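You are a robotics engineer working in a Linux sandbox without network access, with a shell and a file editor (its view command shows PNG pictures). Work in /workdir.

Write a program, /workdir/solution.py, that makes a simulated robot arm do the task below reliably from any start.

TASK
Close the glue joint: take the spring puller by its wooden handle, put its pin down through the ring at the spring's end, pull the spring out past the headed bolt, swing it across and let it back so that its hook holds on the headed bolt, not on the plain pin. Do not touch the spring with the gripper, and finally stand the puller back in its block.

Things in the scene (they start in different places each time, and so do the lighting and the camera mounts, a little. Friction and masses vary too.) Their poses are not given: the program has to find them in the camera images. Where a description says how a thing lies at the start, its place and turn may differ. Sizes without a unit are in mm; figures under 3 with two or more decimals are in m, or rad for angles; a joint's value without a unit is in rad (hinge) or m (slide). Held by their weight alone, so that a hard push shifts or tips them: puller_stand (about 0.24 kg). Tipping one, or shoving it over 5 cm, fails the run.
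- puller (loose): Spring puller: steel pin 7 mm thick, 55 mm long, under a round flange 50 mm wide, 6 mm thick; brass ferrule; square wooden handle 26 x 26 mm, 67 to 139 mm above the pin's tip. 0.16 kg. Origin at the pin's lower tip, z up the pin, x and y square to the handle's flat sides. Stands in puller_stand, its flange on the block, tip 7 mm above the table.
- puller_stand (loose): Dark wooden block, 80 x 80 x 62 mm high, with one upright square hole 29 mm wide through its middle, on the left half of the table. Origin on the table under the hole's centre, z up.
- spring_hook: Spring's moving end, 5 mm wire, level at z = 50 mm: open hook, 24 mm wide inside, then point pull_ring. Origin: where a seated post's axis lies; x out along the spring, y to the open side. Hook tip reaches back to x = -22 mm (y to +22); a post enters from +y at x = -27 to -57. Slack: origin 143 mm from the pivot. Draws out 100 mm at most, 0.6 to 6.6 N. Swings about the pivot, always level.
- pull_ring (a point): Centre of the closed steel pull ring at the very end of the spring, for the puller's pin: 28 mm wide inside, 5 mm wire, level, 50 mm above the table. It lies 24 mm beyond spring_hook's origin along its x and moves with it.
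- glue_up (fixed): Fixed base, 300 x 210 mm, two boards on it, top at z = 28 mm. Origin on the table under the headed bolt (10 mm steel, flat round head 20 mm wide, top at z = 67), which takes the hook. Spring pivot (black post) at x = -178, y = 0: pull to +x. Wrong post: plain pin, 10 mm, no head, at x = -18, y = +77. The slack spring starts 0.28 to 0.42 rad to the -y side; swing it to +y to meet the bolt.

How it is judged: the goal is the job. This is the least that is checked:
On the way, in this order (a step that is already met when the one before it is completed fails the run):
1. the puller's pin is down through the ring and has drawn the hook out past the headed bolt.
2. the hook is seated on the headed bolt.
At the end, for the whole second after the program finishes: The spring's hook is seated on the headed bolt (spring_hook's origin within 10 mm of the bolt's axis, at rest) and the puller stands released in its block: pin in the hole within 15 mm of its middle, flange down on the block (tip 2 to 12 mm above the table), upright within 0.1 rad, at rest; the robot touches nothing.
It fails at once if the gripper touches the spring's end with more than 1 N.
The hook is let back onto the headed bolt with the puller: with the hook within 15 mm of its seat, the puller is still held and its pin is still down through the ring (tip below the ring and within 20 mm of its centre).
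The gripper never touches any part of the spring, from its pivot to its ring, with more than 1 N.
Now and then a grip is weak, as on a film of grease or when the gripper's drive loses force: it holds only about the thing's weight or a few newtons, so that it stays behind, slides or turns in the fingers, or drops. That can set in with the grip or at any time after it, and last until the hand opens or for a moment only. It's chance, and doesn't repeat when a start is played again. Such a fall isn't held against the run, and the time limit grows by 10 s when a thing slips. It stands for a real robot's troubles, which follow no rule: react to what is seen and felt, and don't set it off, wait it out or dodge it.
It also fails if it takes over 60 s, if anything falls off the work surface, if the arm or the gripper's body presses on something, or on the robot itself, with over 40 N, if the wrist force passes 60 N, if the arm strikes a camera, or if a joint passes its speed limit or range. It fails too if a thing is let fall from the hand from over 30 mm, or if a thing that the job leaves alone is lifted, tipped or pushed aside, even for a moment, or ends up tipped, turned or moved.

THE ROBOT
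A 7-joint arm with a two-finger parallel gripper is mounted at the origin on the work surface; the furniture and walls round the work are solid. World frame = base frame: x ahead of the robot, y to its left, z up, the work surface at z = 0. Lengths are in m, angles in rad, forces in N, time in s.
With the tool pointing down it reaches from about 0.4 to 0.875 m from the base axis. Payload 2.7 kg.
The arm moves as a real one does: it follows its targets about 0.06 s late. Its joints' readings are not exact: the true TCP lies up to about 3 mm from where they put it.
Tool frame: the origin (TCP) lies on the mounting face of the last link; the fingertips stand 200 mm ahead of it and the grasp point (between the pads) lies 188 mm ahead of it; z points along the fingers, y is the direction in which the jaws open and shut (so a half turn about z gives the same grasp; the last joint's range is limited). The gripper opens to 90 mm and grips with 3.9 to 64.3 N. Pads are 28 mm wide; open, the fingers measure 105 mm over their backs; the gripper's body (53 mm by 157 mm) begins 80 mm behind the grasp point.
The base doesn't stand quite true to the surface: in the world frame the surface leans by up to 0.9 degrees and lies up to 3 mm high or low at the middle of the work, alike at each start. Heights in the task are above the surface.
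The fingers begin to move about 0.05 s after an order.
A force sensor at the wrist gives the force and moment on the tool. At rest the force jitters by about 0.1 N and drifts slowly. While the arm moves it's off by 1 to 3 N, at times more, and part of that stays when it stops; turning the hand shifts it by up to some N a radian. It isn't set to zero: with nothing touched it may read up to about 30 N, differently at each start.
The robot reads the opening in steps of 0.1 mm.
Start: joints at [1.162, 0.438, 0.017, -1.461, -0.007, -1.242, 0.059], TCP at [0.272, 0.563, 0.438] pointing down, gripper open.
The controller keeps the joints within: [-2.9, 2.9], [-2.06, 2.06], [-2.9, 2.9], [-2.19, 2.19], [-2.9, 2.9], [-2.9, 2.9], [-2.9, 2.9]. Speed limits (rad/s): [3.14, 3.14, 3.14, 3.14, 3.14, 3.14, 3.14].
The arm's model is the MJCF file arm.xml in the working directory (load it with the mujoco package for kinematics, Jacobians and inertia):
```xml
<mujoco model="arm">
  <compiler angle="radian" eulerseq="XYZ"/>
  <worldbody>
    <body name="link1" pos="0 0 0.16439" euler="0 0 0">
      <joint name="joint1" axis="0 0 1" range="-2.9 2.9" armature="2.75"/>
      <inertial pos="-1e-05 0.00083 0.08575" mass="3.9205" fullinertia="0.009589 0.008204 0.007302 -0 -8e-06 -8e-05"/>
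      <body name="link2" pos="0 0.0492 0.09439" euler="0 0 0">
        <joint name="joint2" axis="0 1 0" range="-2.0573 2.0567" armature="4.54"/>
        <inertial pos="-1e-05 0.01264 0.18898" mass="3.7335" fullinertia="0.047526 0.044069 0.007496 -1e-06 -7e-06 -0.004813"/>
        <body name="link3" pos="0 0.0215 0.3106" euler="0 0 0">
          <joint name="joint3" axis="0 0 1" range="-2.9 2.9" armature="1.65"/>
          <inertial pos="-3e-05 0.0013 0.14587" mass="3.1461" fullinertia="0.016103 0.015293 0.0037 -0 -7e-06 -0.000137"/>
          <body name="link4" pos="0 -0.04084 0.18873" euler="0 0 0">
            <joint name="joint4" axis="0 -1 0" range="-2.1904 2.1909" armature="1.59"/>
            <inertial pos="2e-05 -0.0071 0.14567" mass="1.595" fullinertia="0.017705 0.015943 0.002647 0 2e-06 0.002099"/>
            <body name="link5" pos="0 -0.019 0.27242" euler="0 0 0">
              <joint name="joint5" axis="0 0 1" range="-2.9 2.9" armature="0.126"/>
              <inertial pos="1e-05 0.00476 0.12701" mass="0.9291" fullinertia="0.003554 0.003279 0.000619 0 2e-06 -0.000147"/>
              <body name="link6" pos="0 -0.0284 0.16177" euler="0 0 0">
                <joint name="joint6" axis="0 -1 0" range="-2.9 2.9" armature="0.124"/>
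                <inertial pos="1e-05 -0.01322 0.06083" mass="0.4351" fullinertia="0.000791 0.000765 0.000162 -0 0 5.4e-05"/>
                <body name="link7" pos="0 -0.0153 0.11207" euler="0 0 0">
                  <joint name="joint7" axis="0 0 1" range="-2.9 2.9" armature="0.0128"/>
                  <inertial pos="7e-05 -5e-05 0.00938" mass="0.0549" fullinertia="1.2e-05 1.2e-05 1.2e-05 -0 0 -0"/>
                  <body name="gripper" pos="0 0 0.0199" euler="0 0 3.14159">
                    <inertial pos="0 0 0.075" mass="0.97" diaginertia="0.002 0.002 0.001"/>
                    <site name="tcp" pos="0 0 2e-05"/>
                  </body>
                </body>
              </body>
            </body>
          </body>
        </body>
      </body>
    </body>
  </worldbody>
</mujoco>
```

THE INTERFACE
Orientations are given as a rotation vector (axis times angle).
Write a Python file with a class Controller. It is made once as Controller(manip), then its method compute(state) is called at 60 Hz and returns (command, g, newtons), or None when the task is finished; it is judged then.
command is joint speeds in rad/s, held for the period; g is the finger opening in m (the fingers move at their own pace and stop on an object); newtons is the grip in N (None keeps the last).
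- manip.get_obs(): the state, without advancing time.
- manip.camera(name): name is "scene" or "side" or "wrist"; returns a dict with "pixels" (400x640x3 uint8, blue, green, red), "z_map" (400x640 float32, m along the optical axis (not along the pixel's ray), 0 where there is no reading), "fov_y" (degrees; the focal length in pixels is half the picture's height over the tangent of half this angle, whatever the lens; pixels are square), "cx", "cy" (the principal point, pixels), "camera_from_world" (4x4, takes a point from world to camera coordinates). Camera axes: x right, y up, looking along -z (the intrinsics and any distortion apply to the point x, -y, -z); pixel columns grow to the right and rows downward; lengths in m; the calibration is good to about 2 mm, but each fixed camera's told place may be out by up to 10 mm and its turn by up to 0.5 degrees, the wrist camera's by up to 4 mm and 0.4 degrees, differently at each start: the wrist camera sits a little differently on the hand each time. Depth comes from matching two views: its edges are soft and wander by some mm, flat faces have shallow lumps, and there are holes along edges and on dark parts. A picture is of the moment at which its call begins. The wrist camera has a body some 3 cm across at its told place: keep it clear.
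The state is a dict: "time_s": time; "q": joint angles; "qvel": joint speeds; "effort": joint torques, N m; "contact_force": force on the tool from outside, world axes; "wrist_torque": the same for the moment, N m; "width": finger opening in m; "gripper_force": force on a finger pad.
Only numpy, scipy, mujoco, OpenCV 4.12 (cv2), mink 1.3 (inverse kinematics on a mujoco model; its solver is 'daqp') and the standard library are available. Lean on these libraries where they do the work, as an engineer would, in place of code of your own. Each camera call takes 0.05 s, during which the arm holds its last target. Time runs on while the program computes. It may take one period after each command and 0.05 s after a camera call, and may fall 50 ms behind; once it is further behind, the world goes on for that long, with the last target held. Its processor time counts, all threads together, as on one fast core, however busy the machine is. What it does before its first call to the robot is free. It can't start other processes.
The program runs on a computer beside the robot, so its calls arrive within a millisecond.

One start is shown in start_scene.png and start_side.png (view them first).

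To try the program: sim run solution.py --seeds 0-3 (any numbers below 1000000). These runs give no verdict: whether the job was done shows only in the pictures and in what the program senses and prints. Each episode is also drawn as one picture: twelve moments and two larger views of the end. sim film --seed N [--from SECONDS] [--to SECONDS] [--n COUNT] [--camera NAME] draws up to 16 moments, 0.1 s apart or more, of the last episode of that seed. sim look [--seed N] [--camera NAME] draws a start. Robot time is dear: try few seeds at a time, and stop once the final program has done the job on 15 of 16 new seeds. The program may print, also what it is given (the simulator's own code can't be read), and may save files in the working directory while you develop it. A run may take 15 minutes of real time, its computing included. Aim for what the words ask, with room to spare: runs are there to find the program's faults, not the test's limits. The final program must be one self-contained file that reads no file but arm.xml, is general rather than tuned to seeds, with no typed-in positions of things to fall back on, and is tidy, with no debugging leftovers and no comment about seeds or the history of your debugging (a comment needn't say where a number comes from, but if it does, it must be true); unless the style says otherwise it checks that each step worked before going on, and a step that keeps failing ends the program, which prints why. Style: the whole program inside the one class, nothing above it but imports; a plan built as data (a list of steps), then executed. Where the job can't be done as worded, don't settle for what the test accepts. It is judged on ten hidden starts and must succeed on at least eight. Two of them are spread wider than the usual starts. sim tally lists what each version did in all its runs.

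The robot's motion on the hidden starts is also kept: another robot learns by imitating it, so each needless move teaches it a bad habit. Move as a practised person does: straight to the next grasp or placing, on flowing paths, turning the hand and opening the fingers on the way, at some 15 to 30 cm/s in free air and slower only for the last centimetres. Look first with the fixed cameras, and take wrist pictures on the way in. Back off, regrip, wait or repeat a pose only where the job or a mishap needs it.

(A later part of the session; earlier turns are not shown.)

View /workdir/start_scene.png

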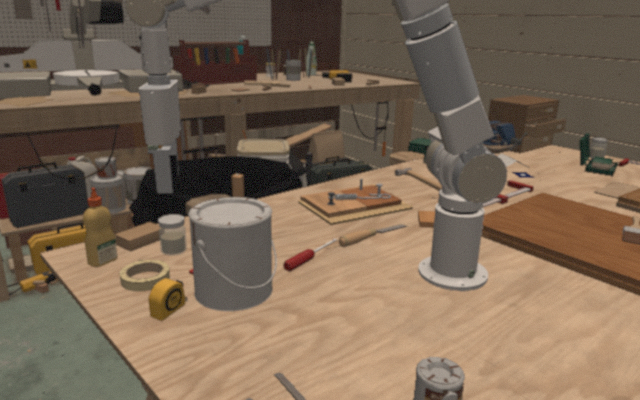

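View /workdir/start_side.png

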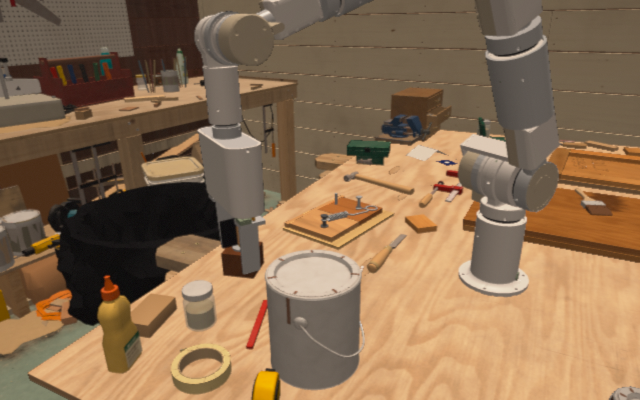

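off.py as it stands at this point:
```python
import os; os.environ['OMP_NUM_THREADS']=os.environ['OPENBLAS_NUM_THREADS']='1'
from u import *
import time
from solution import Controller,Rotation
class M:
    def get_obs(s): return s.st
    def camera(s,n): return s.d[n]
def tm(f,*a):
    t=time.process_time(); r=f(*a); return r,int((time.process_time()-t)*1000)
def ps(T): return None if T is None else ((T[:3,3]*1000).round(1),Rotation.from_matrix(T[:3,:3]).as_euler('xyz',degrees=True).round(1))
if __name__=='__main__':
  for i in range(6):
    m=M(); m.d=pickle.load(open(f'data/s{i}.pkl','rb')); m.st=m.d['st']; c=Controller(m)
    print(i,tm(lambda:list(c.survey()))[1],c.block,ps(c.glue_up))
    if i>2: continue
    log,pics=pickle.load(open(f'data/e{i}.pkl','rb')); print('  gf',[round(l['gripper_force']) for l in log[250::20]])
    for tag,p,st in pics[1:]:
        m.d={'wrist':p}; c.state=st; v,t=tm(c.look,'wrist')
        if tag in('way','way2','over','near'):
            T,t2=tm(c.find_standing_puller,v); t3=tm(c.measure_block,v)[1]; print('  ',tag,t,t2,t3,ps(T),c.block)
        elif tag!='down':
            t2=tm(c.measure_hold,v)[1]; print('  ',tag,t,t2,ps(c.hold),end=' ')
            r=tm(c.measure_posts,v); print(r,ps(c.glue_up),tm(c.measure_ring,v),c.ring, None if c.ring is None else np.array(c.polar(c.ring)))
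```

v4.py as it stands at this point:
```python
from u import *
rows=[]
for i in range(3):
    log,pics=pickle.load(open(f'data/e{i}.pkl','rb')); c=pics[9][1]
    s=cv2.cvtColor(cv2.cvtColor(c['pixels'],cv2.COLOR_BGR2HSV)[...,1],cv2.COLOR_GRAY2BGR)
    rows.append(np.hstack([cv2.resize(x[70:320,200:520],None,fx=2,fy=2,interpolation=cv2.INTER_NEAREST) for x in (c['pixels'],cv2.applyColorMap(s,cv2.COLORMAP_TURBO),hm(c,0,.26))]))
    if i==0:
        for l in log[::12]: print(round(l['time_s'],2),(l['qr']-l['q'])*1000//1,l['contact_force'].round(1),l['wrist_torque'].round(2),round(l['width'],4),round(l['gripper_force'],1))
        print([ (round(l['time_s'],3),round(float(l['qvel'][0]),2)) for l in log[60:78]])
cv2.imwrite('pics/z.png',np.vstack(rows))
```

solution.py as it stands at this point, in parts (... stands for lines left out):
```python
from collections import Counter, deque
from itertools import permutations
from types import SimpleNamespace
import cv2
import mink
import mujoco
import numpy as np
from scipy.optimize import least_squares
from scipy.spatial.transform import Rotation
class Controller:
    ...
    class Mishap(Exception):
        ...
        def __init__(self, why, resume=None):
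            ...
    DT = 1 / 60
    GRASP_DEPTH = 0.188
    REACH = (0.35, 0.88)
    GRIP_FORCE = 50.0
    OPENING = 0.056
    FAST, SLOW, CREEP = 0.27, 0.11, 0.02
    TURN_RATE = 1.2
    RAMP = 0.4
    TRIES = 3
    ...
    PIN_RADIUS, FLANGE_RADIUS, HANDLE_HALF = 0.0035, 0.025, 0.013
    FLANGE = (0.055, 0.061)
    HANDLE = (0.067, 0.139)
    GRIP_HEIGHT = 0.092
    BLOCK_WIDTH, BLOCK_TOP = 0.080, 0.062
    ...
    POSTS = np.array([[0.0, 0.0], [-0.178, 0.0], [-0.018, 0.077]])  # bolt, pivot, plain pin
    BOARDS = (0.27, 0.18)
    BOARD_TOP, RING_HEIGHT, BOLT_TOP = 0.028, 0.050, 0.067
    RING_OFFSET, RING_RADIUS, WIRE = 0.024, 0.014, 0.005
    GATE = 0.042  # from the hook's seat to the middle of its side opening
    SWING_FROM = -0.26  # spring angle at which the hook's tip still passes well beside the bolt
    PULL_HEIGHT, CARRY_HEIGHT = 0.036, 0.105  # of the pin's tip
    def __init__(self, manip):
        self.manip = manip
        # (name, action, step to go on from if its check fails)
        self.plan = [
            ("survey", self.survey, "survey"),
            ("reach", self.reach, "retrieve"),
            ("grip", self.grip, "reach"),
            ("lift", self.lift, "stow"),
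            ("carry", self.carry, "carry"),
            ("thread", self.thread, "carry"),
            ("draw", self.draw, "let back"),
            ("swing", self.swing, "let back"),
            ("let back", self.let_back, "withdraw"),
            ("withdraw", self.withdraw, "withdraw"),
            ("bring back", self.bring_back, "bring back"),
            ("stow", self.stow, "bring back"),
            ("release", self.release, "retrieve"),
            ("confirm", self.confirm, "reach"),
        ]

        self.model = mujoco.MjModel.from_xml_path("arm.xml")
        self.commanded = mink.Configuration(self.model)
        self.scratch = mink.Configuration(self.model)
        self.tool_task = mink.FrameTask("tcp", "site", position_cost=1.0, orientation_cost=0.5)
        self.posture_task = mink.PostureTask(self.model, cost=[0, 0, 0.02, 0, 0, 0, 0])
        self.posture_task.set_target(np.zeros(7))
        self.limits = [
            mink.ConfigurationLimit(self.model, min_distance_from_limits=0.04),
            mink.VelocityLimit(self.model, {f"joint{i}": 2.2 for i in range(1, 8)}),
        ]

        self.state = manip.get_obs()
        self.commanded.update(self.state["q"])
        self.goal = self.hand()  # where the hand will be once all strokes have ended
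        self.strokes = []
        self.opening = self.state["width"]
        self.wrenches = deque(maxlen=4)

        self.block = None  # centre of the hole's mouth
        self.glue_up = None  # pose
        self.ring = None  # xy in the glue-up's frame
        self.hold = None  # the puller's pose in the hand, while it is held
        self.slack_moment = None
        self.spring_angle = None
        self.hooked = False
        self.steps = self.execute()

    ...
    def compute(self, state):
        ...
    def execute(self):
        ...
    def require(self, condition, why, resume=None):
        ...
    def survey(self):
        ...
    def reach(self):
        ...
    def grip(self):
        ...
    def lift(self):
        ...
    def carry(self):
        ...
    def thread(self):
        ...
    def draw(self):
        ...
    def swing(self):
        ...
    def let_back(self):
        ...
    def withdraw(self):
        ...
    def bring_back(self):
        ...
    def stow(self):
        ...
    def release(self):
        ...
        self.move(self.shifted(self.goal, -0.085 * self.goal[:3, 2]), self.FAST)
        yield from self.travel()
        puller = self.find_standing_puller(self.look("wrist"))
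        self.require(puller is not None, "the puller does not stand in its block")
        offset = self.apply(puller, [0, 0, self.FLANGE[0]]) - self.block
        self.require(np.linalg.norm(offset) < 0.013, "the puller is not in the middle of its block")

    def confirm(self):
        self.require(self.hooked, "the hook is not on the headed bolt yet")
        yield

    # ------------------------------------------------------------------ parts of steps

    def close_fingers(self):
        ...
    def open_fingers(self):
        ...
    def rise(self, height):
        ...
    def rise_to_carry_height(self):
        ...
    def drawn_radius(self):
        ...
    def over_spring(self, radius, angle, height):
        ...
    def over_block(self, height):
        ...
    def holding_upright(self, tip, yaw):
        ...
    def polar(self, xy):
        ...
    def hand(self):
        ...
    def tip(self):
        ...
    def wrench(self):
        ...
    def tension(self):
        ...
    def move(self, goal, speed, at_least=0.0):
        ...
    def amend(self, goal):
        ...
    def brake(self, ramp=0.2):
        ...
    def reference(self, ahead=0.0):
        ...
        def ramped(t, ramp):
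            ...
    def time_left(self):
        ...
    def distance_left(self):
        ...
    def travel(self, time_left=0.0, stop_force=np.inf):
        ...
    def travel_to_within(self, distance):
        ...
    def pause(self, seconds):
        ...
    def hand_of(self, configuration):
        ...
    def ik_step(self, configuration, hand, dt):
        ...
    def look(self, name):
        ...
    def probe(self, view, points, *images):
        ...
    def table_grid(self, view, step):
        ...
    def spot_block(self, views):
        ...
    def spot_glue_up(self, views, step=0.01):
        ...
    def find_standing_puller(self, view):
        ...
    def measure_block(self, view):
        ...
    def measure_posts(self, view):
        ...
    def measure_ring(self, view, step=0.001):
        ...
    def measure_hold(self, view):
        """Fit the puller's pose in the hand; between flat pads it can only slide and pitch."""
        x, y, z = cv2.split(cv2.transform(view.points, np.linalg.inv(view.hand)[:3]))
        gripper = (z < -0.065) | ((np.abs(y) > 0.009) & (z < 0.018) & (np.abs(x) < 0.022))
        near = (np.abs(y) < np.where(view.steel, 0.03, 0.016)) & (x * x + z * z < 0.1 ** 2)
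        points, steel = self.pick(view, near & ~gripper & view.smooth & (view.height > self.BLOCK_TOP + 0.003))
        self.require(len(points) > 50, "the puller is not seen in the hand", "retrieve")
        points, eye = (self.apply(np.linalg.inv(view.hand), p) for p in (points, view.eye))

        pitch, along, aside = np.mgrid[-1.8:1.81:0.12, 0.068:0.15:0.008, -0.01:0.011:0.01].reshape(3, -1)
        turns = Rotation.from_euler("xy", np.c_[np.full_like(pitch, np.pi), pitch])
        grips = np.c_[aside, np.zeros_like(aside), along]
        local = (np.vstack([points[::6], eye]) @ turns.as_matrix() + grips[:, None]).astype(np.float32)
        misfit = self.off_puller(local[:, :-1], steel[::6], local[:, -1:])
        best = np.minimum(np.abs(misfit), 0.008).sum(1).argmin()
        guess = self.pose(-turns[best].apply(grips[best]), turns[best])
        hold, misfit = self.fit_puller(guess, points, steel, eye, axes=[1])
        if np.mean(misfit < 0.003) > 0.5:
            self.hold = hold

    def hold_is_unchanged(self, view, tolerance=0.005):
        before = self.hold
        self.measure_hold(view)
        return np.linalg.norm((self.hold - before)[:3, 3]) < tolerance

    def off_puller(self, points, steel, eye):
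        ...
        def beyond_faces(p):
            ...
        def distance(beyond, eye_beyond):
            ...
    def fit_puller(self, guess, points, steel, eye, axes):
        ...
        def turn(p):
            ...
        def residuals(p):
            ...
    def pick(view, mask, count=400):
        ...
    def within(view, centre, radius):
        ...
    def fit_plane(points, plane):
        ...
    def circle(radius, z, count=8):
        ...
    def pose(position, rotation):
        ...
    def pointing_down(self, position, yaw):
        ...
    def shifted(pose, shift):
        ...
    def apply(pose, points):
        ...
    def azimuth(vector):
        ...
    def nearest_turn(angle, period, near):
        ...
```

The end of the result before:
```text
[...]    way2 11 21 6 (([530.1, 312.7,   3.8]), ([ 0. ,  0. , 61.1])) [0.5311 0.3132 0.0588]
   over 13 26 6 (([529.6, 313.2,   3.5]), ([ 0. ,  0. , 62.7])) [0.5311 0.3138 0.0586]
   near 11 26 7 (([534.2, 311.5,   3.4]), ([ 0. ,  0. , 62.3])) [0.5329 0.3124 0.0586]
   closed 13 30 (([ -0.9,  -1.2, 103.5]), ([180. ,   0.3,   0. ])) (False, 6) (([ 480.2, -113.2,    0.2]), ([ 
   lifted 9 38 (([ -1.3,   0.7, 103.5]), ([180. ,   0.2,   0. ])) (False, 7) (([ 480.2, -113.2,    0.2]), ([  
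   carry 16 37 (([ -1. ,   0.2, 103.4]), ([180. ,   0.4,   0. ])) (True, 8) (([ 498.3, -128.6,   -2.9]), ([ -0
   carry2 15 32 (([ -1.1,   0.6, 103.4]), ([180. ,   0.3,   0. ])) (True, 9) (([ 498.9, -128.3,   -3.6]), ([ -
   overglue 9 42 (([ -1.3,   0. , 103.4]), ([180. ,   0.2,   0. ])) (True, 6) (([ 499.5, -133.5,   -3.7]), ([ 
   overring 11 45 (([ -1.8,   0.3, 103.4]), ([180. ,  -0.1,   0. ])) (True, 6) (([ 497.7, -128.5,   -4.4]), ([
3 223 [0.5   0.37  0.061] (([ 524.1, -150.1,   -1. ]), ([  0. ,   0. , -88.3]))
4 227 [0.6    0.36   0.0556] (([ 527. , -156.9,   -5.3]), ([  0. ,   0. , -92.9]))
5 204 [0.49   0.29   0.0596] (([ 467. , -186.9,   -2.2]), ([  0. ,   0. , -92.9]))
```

```bash
cd /workdir; python - <<'E'
s=open('solution.py').read()
s=s.replace('''        if np.mean(misfit < 0.003) > 0.5:
            self.hold = hold
''','''        if np.mean(misfit < 0.003) > 0.5:
            # The pads hide the handle's sides, so the flange's outline gives the sideways position.
            across = points[steel & (misfit < 0.005), 1]
            whole = len(across) > 0 and np.ptp(across) > 1.6 * self.FLANGE_RADIUS
            hold[1, 3] = (across.min() + across.max()) / 2 if whole else 0.0
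            self.hold = hold
''')
s=s.replace("(self.hold - before)[:3, 3]","(self.hold - before)[[0, 2], 3]")
s=s.replace('''            ("confirm", self.confirm, "reach"),
''','''            ("confirm", self.confirm, "reach"),
            ("retrieve", self.retrieve, "retrieve"),
''').replace('''    def confirm(self):''','''    def retrieve(self):
        self.hold = None
        yield from self.pause(1.0)
        for n in ("scene", "side", "wrist"):
            self.look(n)

    def confirm(self):''')
open('solution.py','w').write(s)
E
cat > hook.py <<'E'

import pickle as _pk
_Base = Controller
class _Rec:
    def __init__(s, m): s.m = m; s.pics = []; s.c = None
    def get_obs(s): return s.m.get_obs()
    def camera(s, n):
        r = s.m.camera(n); s.pics.append((n, s.c.tag, r, s.c.state, dict(block=s.c.block, glue_up=s.c.glue_up, hold=s.c.hold, ring=s.c.ring))); return r
class Controller(_Base):
    def __init__(s, m):
        s.rec = _Rec(m); s.rec.c = s; s.log = []; s.tag = ''; s.line = []; s.t0 = 0
        super().__init__(s.rec)
        def wrap(n, f):
            def g():
                s.tag = n; s.t0 = s.state['time_s']; yield from f()
                x = ' T=%.1f' % s.tension() if n in ('draw', 'swing', 'let back') else ''
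                if n in ('carry', 'bring back') and s.ring is not None: x = ' ring%s hold%s' % ((s.ring * 1000).round(), (s.hold[:3, 3] * 1000).round())
                s.line.append('%s %.1f%s' % (n, s.state['time_s'], x))
            return g
        s.plan = [(p[0], wrap(p[0], p[1]), *p[2:]) for p in s.plan]
    def tamper(s, r): return r
    def save(s):
        k = abs(int(s.rec.pics[0][2]['camera_from_world'][0][3] * 1e6))
        _pk.dump((s.log, s.rec.pics), open('data/r%d.pkl' % k, 'wb'))
        gf = [l['gripper_force'] for l in s.log if l['held']]
        print(k, 'gfmin %.0f' % min(gf, default=-1), '|'.join(s.line))
    def compute(s, st):
        try: r = super().compute(st)
        except Exception:
            s.save(); raise
        if r is None: s.save(); return r
        s.log.append(dict(st, tag=s.tag, v=r[0], held=s.hold is not None))
        return s.tamper(r)
E
python off.py | sed 's/array//g' | grep -E "closed|lifted|carry" | cut -c1-50; cat solution.py hook.py > dev.py; sim run dev.py --seeds 0-3
```

```text
   closed 9 29 (([ -2.2,   0.2, 103.3]), ([180. , 
   lifted 12 39 (([ -1.4,   0.8, 103.4]), ([180. ,
   carry 9 33 (([ -1. ,   1.5, 103.2]), ([180. ,  
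   carry2 14 24 (([ -0.4,   0.4, 103.3]), ([180. ,
   closed 7 25 (([ -4.3,  -1.3, 102.7]), ([180. , 
   lifted 11 28 (([ -4.1,  -2.9, 102.8]), ([180. ,
   carry 8 29 (([ -5.3,  -2.8, 102.6]), ([180. ,  
   carry2 15 28 (([ -5.2,  -2.3, 102.6]), ([180. ,
   closed 10 26 (([ -0.9,   0.8, 103.5]), ([180. ,
   lifted 10 31 (([ -1.3,   0.7, 103.5]), ([180. ,
   carry 6 24 (([ -1. ,   0.7, 103.4]), ([180. ,  
   carry2 10 36 (([ -1.1,  -0.4, 103.4]), ([180. ,
seed 0: ran (17.02 s)
  peaks (forces smoothed over 0.04 s; joint_speed as a share of its limit): {'wrist_N': 5.74, 'joint_speed': 0.2}
  printed:
    Done: the hook is on the headed bolt and the puller stands in its block.
    283107 gfmin 50 survey 0.0|reach 2.5|grip 2.9|lift 3.4|carry 5.6 ring[-18. -51.] hold[-2.  0. 93.]|thread 6.5|draw 7.5 T=4.4|swing 8.2 T=5.6|let back 9.4 T=0.1|withdraw 9.8|bring back 12.3 ring[26.  0.] hold[-2.  2. 93.]|stow 13.5|release 14.5|confirm 14.6|retrieve 15.6
seed 1: ran (16.52 s)
  peaks (forces smoothed over 0.04 s; joint_speed as a share of its limit): {'wrist_N': 10.52, 'joint_speed': 0.38}
  printed:
    Done: the hook is on the headed bolt and the puller stands in its block.
    329356 gfmin 50 survey 0.0|reach 2.9|grip 3.2|lift 3.7|carry 5.6 ring[-23. -64.] hold[-3. -4. 93.]|thread 6.6|draw 7.5 T=4.5|swing 8.4 T=5.6|let back 9.5 T=0.0|withdraw 9.9|bring back 12.0 ring[25. -1.] hold[-2.  0. 93.]|stow 13.0|release 14.0|confirm 14.1|retrieve 15.1
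seed 2: ran (16.08 s)
  peaks (forces smoothed over 0.04 s; joint_speed as a share of its limit): {'wrist_N': 5.64, 'joint_speed': 0.39}
  printed:
    Done: the hook is on the headed bolt and the puller stands in its block.
    290737 gfmin 50 survey 0.0|reach 2.7|grip 3.0|lift 3.5|carry 5.2 ring[-18. -56.] hold[-0.  1. 95.]|thread 6.2|draw 7.1 T=4.5|swing 7.9 T=5.7|let back 9.1 T=0.1|withdraw 9.5|bring back 11.4 ring[24.  0.] hold[ 0.  1. 95.]|stow 12.6|release 13.6|confirm 13.6|retrieve 14.6
seed 3: ran (16.85 s)
  peaks (forces smoothed over 0.04 s; joint_speed as a share of its limit): {'wrist_N': 5.97, 'joint_speed': 0.38}
  printed:
    Done: the hook is on the headed bolt and the puller stands in its block.
    310031 gfmin 50 survey 0.0|reach 2.6|grip 3.0|lift 3.4|carry 5.5 ring[-24. -67.] hold[-5.  0. 94.]|thread 6.5|draw 7.4 T=4.4|swing 8.3 T=5.6|let back 9.4 T=0.1|withdraw 9.9|bring back 12.2 ring[25.  0.] hold[-5.  0. 94.]|stow 13.4|release 14.3|confirm 14.4|retrieve 15.4
seed 0 drawn, picture: /workdir/pics/film_13_0.png
seed 1 drawn, picture: /workdir/pics/film_13_1.png
seed 2 drawn, picture: /workdir/pics/film_13_2.png
seed 3 drawn, picture: /workdir/pics/film_13_3.png
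4 run
```

View /workdir/pics/film_13_1.png

```bash
cd /workdir; cat > show.py <<'E'
from off import *
import sys
log,pics=pickle.load(open(f'data/r{sys.argv[1]}.pkl','rb'))
I=[]
for n,tag,c,st,_ in pics[2:]:
    im=c['pixels'].copy(); cv2.putText(im,'%d %s %.1f'%(len(I)+2,tag,st['time_s']),(5,390),0,.8,(0,255,255),2); I.append(im)
I=I[:24]
while len(I)%4: I.append(0*I[0])
cv2.imwrite('pics/z.png',cv2.resize(np.vstack([np.hstack(I[k:k+4]) for k in range(0,len(I),4)]),None,fx=.7,fy=.7,interpolation=cv2.INTER_AREA))
if len(sys.argv)>2:
    m=M(); m.st=log[0]; c=Controller(m); a,b,n=map(float,sys.argv[2:5]); last=None; G=pics[-1][4]['glue_up']
    for l in [l for l in log if a<=l['time_s']<=b][::int(n)]:
        c.state=l; p=c.hand()[:3,3]; v=0 if last is None else np.linalg.norm(p-last[0])/(l['time_s']-last[1]); last=p,l['time_s']
        r,th=c.polar(c.apply(np.linalg.inv(G),p)[:2])
        print('%.2f %-10s'%(l['time_s'],l['tag']),(p*1000).round(),'v%.2f r%.0f th%.2f'%(v,r*1000,th),(l['contact_force']-log[0]['contact_force']).round(1),(l['wrist_torque']-log[0]['wrist_torque']).round(2),'%.1f %.1f'%(l['width']*1000,l['gripper_force']))
E
python show.py 329356 0 14.2 8
```

View /workdir/pics/z.png

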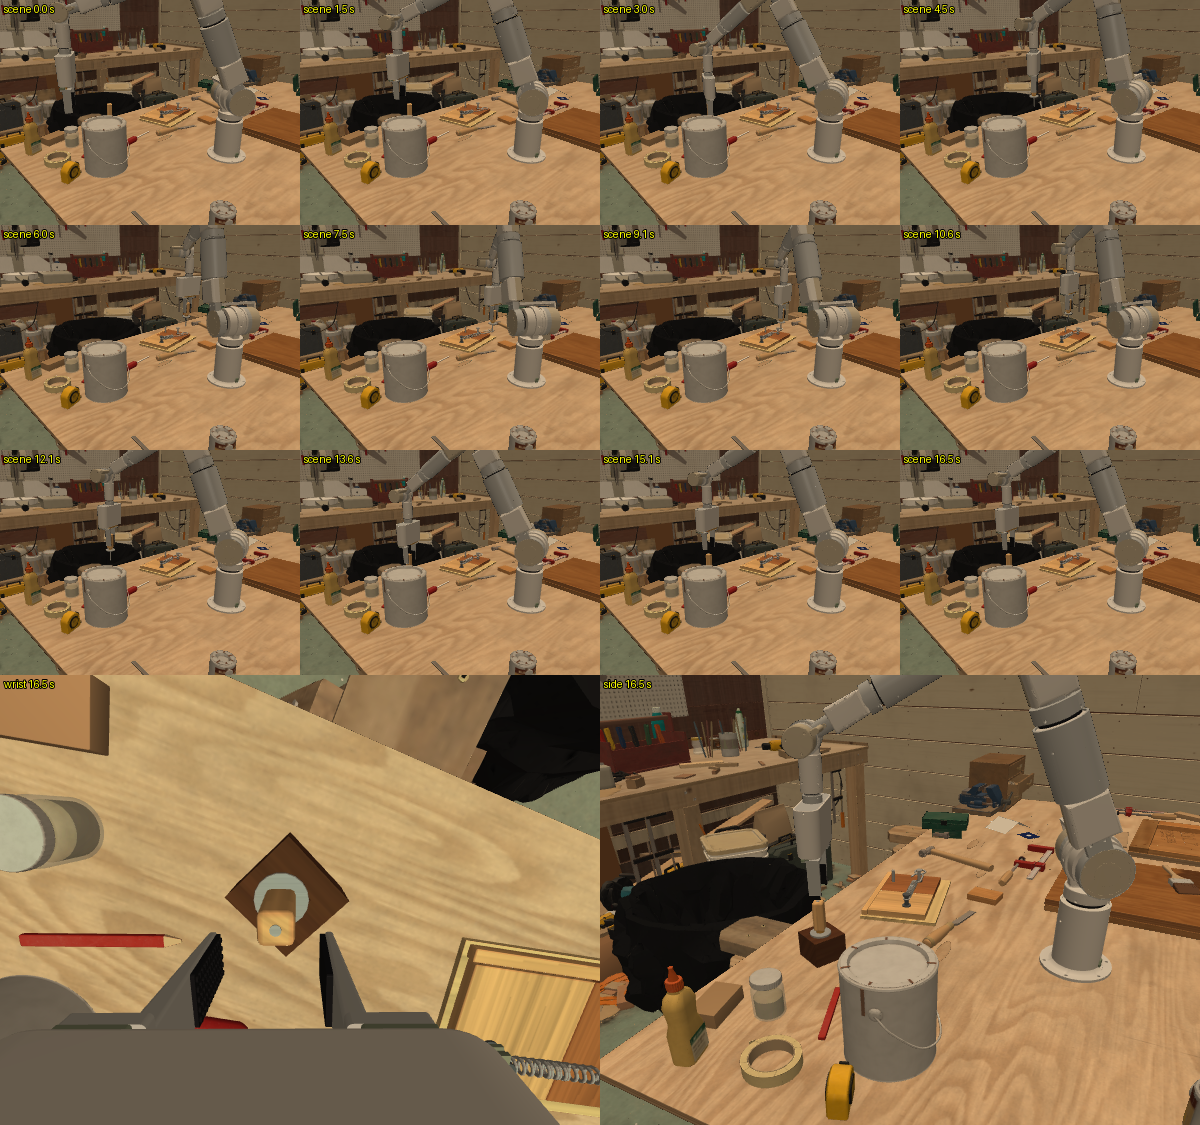

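```text
0.00 survey     [272. 562. 249.] v0.00 r596 th3.11 [0. 0. 0.] [0. 0. 0.] 89.7 0.0
0.28 reach      [272. 561. 250.] v0.00 r595 th3.11 [-0.1  0.2  0.1] [0.01 0.04 0.01] 85.5 0.0
0.42 reach      [276. 559. 249.] v0.03 r592 th3.11 [-1.1  2.   1. ] [0.13 0.1  0.02] 70.7 0.0
0.55 reach      [292. 541. 245.] v0.19 r569 th3.09 [0.2 3.2 1.3] [ 0.04  0.06 -0.01] 57.7 0.0
0.68 reach      [317. 514. 240.] v0.28 r536 th3.06 [-0.2  0.9 -1.7] [-0.02 -0.    0.01] 56.1 0.0
0.82 reach      [342. 487. 234.] v0.28 r504 th3.03 [-0.5  0.9 -1. ] [-0.    0.02 -0.  ] 56.0 0.0
0.95 reach      [366. 460. 229.] v0.27 r473 th2.99 [ 0.3  0.3 -0.1] [ 0.    0.01 -0.01] 56.0 0.0
1.08 reach      [390. 434. 223.] v0.27 r442 th2.95 [-1.9  0.6  0.9] [-0.    0.02 -0.01] 56.0 0.0
1.22 reach      [414. 408. 218.] v0.27 r413 th2.90 [-0.3  0.5 -0.6] [ 0.    0.02 -0.02] 56.0 0.0
1.40 reach      [442. 377. 215.] v0.23 r380 th2.84 [-0.8  2.1 -0.2] [ 0.13  0.15 -0.01] 56.0 0.0
1.53 reach      [463. 355. 211.] v0.23 r357 th2.78 [-1.   1.2  0.5] [ 0.01  0.02 -0.01] 56.0 0.0
1.67 reach      [486. 327. 205.] v0.28 r329 th2.71 [-2.3  2.3 -0.1] [ 0.01  0.02 -0.02] 56.0 0.0
1.80 reach      [504. 300. 198.] v0.25 r305 th2.65 [-0.9  1.   1.8] [-0.06 -0.02 -0.01] 56.0 0.0
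1.93 reach      [514. 286. 195.] v0.13 r292 th2.61 [ 2.2  0.4 -0.6] [-0.06 -0.03 -0.  ] 56.0 0.0
2.07 reach      [516. 284. 195.] v0.02 r291 th2.60 [-0.5  0.6 -0.1] [-0.    0.04  0.01] 56.0 0.0
2.20 reach      [519. 285. 192.] v0.03 r293 th2.59 [ 1.2  1.3 -0.3] [-0.    0.01  0.01] 56.0 0.0
2.33 reach      [519. 286. 176.] v0.12 r293 th2.59 [0.2 0.1 1. ] [-0.02  0.01  0.01] 56.0 0.0
2.47 reach      [518. 285. 151.] v0.18 r293 th2.59 [ 0.2 -0.6 -0.1] [-0.01  0.03  0.  ] 56.0 0.0
2.60 reach      [518. 285. 127.] v0.18 r293 th2.59 [-0.6  1.2  0.4] [-0.01  0.01  0.  ] 56.0 0.0
2.73 reach      [518. 285. 107.] v0.15 r292 th2.59 [-0.2 -0.4  0.3] [-0.01  0.01  0.01] 56.0 0.0
2.87 grip       [517. 285.  98.] v0.07 r292 th2.59 [ 0.2  0.7 -0.6] [-0.    0.02  0.01] 56.0 0.0
3.00 grip       [517. 285.  97.] v0.01 r292 th2.59 [-0.4  0.2  0.2] [-0.01  0.01 -0.  ] 48.6 0.0
3.13 grip       [517. 285.  97.] v0.00 r292 th2.59 [-0.3  0.2  0.3] [-0.01  0.01  0.  ] 33.2 0.0
3.27 lift       [517. 285.  97.] v0.00 r292 th2.59 [-0.1 -0.1  5.9] [-0.01  0.18  0.01] 25.8 49.9
3.40 lift       [517. 285.  97.] v0.00 r292 th2.59 [ 0.  -0.   5.9] [-0.    0.13  0.  ] 25.8 49.9
3.53 lift       [511. 282. 104.] v0.07 r288 th2.61 [-3.5  0.  -3.9] [-0.03  0.08 -0.  ] 25.8 49.9
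3.67 lift       [512. 283. 135.] v0.23 r289 th2.61 [-1.   0.5 -3.5] [ 0.  0. -0.] 25.8 49.9
3.85 carry      [514. 284. 171.] v0.20 r290 th2.61 [ 0.4  0.7 -3.7] [-0.04  0.04 -0.  ] 25.8 49.9
3.98 carry      [513. 280. 191.] v0.16 r286 th2.61 [-2.1  1.4 -2.7] [0.03 0.15 0.01] 25.8 49.9
4.12 carry      [512. 258. 201.] v0.18 r265 th2.60 [1.1 0.3 0.3] [ 0.05  0.02 -0.  ] 25.8 49.9
4.25 carry      [505. 222. 200.] v0.27 r228 th2.60 [ 0.1 -1.9 -2.5] [-0.01  0.02 -0.  ] 25.8 49.9
4.38 carry      [500. 186. 200.] v0.27 r192 th2.59 [0.2 1.2 0.5] [-0.01  0.02 -0.  ] 25.8 49.9
4.52 carry      [495. 150. 200.] v0.27 r156 th2.58 [ 1.5  0.9 -0.3] [-0.01  0.03 -0.01] 25.8 49.9
4.65 carry      [489. 115. 199.] v0.27 r120 th2.56 [ 2.3 -1.3 -0.8] [ 0.    0.03 -0.02] 25.8 49.9
4.78 carry      [484.  79. 199.] v0.27 r84 th2.54 [ 0.  -1.2 -1.8] [ 0.    0.03 -0.01] 25.8 49.9
4.97 carry      [479.  43. 199.] v0.20 r48 th2.45 [-0.1 -0.3 -0.6] [ 0.18 -0.03 -0.03] 25.8 49.9
5.10 carry      [473.   8. 198.] v0.27 r14 th2.02 [-0.2  1.  -1.7] [ 0.02  0.04 -0.01] 25.8 49.9
5.23 carry      [467. -28. 198.] v0.27 r26 th-0.20 [ 0.8  2.5 -2.7] [ 0.01  0.04 -0.01] 25.8 49.9
5.37 carry      [462. -63. 197.] v0.27 r61 th-0.38 [-0.8 -0.7 -2.2] [ 0.03  0.04 -0.01] 25.8 49.9
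5.55 carry      [456. -98. 197.] v0.19 r97 th-0.43 [ 2.   0.4 -0.2] [ 0.11  0.01 -0.  ] 25.8 49.9
5.68 thread     [ 450. -133.  197.] v0.27 r132 th-0.46 [-0.7  0.4 -3.1] [-0.01  0.12 -0.02] 25.8 49.9
5.82 thread     [ 452. -162.  195.] v0.21 r160 th-0.43 [-1.8 -0.7 -2.2] [-0.08  0.1  -0.02] 25.8 49.9
5.95 thread     [ 456. -173.  186.] v0.11 r171 th-0.40 [-2.1 -0.1 -2.5] [-0.01  0.13 -0.02] 25.8 49.9
6.08 thread     [ 461. -175.  174.] v0.10 r173 th-0.37 [ 1.5 -0.6 -0.5] [ 0.03  0.   -0.  ] 25.8 49.9
6.22 thread     [ 459. -174.  157.] v0.13 r172 th-0.38 [-0.7  1.4  0. ] [ 0.03  0.07 -0.01] 25.8 49.9
6.35 thread     [ 458. -174.  142.] v0.12 r172 th-0.39 [-1.1 -0.1 -2.2] [ 0.01  0.05 -0.02] 25.8 49.9
6.48 thread     [ 457. -174.  130.] v0.09 r172 th-0.39 [-0.1 -0.2 -2.8] [ 0.04  0.05 -0.01] 25.8 49.9
6.62 draw       [ 457. -174.  125.] v0.04 r172 th-0.39 [-0.2  0.4 -2. ] [ 0.02  0.04 -0.01] 25.8 49.9
6.75 draw       [ 457. -174.  125.] v0.00 r172 th-0.39 [ 0.4  0.5 -0.8] [ 0.05  0.01 -0.  ] 25.8 49.9
6.88 draw       [ 457. -179.  123.] v0.04 r177 th-0.39 [-0.3  0.9 -2.2] [ 0.09  0.09 -0.02] 25.8 49.9
7.02 draw       [ 462. -193.  124.] v0.11 r191 th-0.36 [-0.6  1.3 -1.9] [ 0.43  0.06 -0.01] 25.8 49.9
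7.15 draw       [ 466. -207.  124.] v0.11 r205 th-0.34 [-0.9  4.4 -1.2] [0.68 0.07 0.01] 25.8 49.9
7.28 draw       [ 470. -221.  124.] v0.11 r219 th-0.32 [-0.4  1.6 -2.1] [0.92 0.1  0.02] 25.8 49.9
7.42 draw       [ 474. -235.  124.] v0.11 r234 th-0.31 [-0.6  3.9 -2.1] [1.16 0.12 0.01] 25.8 49.9
7.55 swing      [ 478. -249.  124.] v0.11 r248 th-0.30 [-1.2  3.6 -2.3] [1.34 0.14 0.02] 25.8 49.9
7.68 swing      [ 481. -257.  124.] v0.07 r256 th-0.28 [-1.1  3.4 -2. ] [1.44 0.21 0.02] 25.8 49.9
7.82 swing      [ 488. -259.  124.] v0.05 r259 th-0.26 [-2.7  5.3 -0.7] [1.48 0.28 0.02] 25.8 49.9
7.95 swing      [ 501. -257.  124.] v0.10 r258 th-0.21 [ 0.3  5.7 -1.4] [1.5  0.3  0.03] 25.8 49.9
8.08 swing      [ 516. -254.  124.] v0.11 r258 th-0.15 [-2.2  5.6 -1.9] [1.49 0.37 0.03] 25.8 49.9
8.22 swing      [ 530. -251.  124.] v0.11 r258 th-0.09 [-1.4  6.3 -3.8] [1.47 0.47 0.03] 25.8 49.9
8.35 swing      [ 543. -248.  124.] v0.10 r259 th-0.04 [-2.4  5.4 -2.1] [1.45 0.51 0.01] 25.8 49.9
8.48 let back   [ 551. -246.  123.] v0.06 r260 th-0.01 [-1.3  5.5 -2.5] [1.44 0.53 0.01] 25.8 49.9
8.62 let back   [ 553. -244.  123.] v0.02 r258 th-0.00 [-2.4  5.4 -2.4] [1.4  0.62 0.02] 25.8 49.9
8.75 let back   [ 551. -238.  122.] v0.05 r252 th0.00 [-1.4  4.2 -0.4] [1.26 0.55 0.01] 25.8 49.9
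8.88 let back   [ 547. -227.  122.] v0.08 r241 th0.00 [-2.   3.1 -1.4] [1.1  0.46 0.  ] 25.8 49.9
9.02 let back   [ 544. -217.  123.] v0.08 r230 th0.00 [-1.7  2.6 -3.2] [ 0.95  0.43 -0.01] 25.8 49.9
9.15 let back   [ 541. -208.  124.] v0.07 r221 th0.01 [-1.2  2.7 -1.2] [0.78 0.36 0.  ] 25.8 49.9
9.28 let back   [ 539. -200.  125.] v0.06 r213 th0.01 [ 0.4  0.4 -1.2] [ 0.01  0.03 -0.01] 25.8 49.9
9.42 let back   [ 537. -195.  125.] v0.04 r207 th0.01 [-0.5  0.7 -1.8] [ 0.03  0.06 -0.02] 25.8 49.9
9.55 withdraw   [ 536. -194.  125.] v0.01 r205 th0.01 [ 0.   0.3 -1.5] [ 0.03  0.06 -0.02] 25.8 49.9
9.68 withdraw   [ 536. -194.  125.] v0.01 r205 th0.01 [ 1.3 -0.6 -2.2] [-0.03 -0.07 -0.03] 25.8 49.9
9.82 withdraw   [ 531. -192.  137.] v0.10 r202 th-0.01 [ 1.  -0.2 -1.4] [ 0.01  0.09 -0.01] 25.8 49.9
10.00 bring back [ 535. -193.  175.] v0.21 r204 th-0.00 [1.2 0.6 0.9] [-0.01 -0.01 -0.02] 25.8 49.9
10.13 bring back [ 534. -192.  188.] v0.09 r203 th-0.00 [ 0.4 -0.9 -0.6] [-0.06  0.09 -0.02] 25.8 49.9
10.27 bring back [ 537. -181.  195.] v0.10 r193 th0.03 [ 1.7 -2.6  1. ] [-0.14 -0.01 -0.03] 25.8 49.9
10.40 bring back [ 535. -151.  195.] v0.22 r165 th0.09 [ 0.6 -0.7 -2.3] [-0.03  0.06 -0.02] 25.8 49.9
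10.58 bring back [ 532. -104.  196.] v0.26 r123 th0.24 [-0.1  4.2 -1.8] [0.37 0.09 0.  ] 25.8 49.9
10.72 bring back [532. -79. 195.] v0.19 r103 th0.37 [-0.9 -1.4 -0.6] [-0.04  0.03 -0.03] 25.8 49.9
10.85 bring back [530. -42. 195.] v0.27 r78 th0.67 [-1.9  2.1  0.2] [ 0.01  0.05 -0.02] 25.8 49.9
10.98 bring back [529.  -6. 195.] v0.27 r66 th1.15 [ 0.3 -0.8 -0. ] [ 0.    0.04 -0.03] 25.8 49.9
11.12 bring back [527.  30. 195.] v0.27 r72 th1.67 [ 0.8 -0.3 -0.6] [ 0.    0.02 -0.02] 25.8 49.9
11.25 bring back [524.  66. 196.] v0.27 r91 th2.05 [ 1.3  0.7 -0.4] [-0.01  0.04 -0.03] 25.8 49.9
11.38 bring back [522. 101. 197.] v0.27 r119 th2.27 [-0.5 -0.3 -0.5] [-0.    0.05 -0.02] 25.8 49.9
11.52 bring back [522. 138. 198.] v0.27 r151 th2.39 [ 0.3 -1.6 -2.2] [-0.    0.05 -0.02] 25.8 49.9
11.65 bring back [520. 173. 198.] v0.27 r184 th2.47 [-0.8 -1.7 -1.2] [ 0.    0.06 -0.02] 25.8 49.9
11.83 bring back [519. 209. 198.] v0.19 r218 th2.52 [-0.  -2.2  0.5] [-0.23  0.05 -0.04] 25.8 49.9
11.97 stow       [517. 245. 197.] v0.27 r253 th2.57 [ 1.6 -1.9 -1.3] [ 0.03  0.03 -0.01] 25.8 49.9
12.10 stow       [514. 276. 197.] v0.23 r283 th2.60 [ 1.9  2.6 -3.3] [ 0.12  0.06 -0.02] 25.8 49.9
12.23 stow       [512. 289. 191.] v0.11 r295 th2.62 [-2.3  1.2 -1.5] [-0.01  0.24 -0.02] 25.8 49.9
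12.37 stow       [515. 292. 178.] v0.10 r298 th2.61 [ 0.1 -0.5 -1.1] [ 0.02 -0.   -0.01] 25.8 49.9
12.50 stow       [513. 291. 156.] v0.16 r297 th2.61 [-1.3  0.1  0.4] [-0.02  0.03 -0.02] 25.8 49.9
12.63 stow       [513. 290. 136.] v0.15 r297 th2.61 [-0.2  0.  -0.3] [-0.01  0.04 -0.02] 25.8 49.9
12.77 stow       [513. 290. 118.] v0.14 r297 th2.61 [-1.3 -1.  -0.5] [ 0.02  0.04 -0.02] 25.8 49.9
12.90 stow       [512. 290. 103.] v0.11 r296 th2.61 [ 1.7  0.4 -1.8] [-0.    0.04 -0.02] 25.8 49.9
13.03 release    [513. 290.  97.] v0.05 r296 th2.61 [-1.3  0.5  8. ] [ 0.    0.34 -0.03] 25.8 49.9
13.22 release    [513. 290.  97.] v0.00 r296 th2.61 [ 0.3 -0.2  0.9] [ 0.03  0.03 -0.03] 31.5 0.0
13.35 release    [513. 290.  97.] v0.00 r296 th2.61 [ 0.   0.2 -0.1] [ 0.01  0.04 -0.02] 46.7 0.0
13.48 release    [512. 289.  97.] v0.01 r295 th2.61 [-0.6 -0.6 -1.1] [ 0.01 -0.01 -0.02] 55.3 0.0
13.62 release    [510. 288. 115.] v0.13 r293 th2.62 [-0.7 -0.6 -1.2] [ 0.01  0.02 -0.02] 56.0 0.0
13.75 release    [511. 288. 148.] v0.25 r294 th2.62 [ 1.8 -0.8  1.2] [ 0.01  0.03 -0.02] 56.0 0.0
13.88 release    [512. 289. 173.] v0.19 r295 th2.61 [ 0.9 -1.1  1.2] [ 0.01  0.04 -0.02] 56.0 0.0
14.07 retrieve   [512. 289. 181.] v0.04 r295 th2.61 [-0.1 -0.1  0.1] [ 0.    0.03 -0.02] 56.0 0.0
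14.20 retrieve   [512. 289. 181.] v0.00 r295 th2.62 [0.1 0.2 0.1] [ 0.01  0.03 -0.02] 56.0 0.0
```

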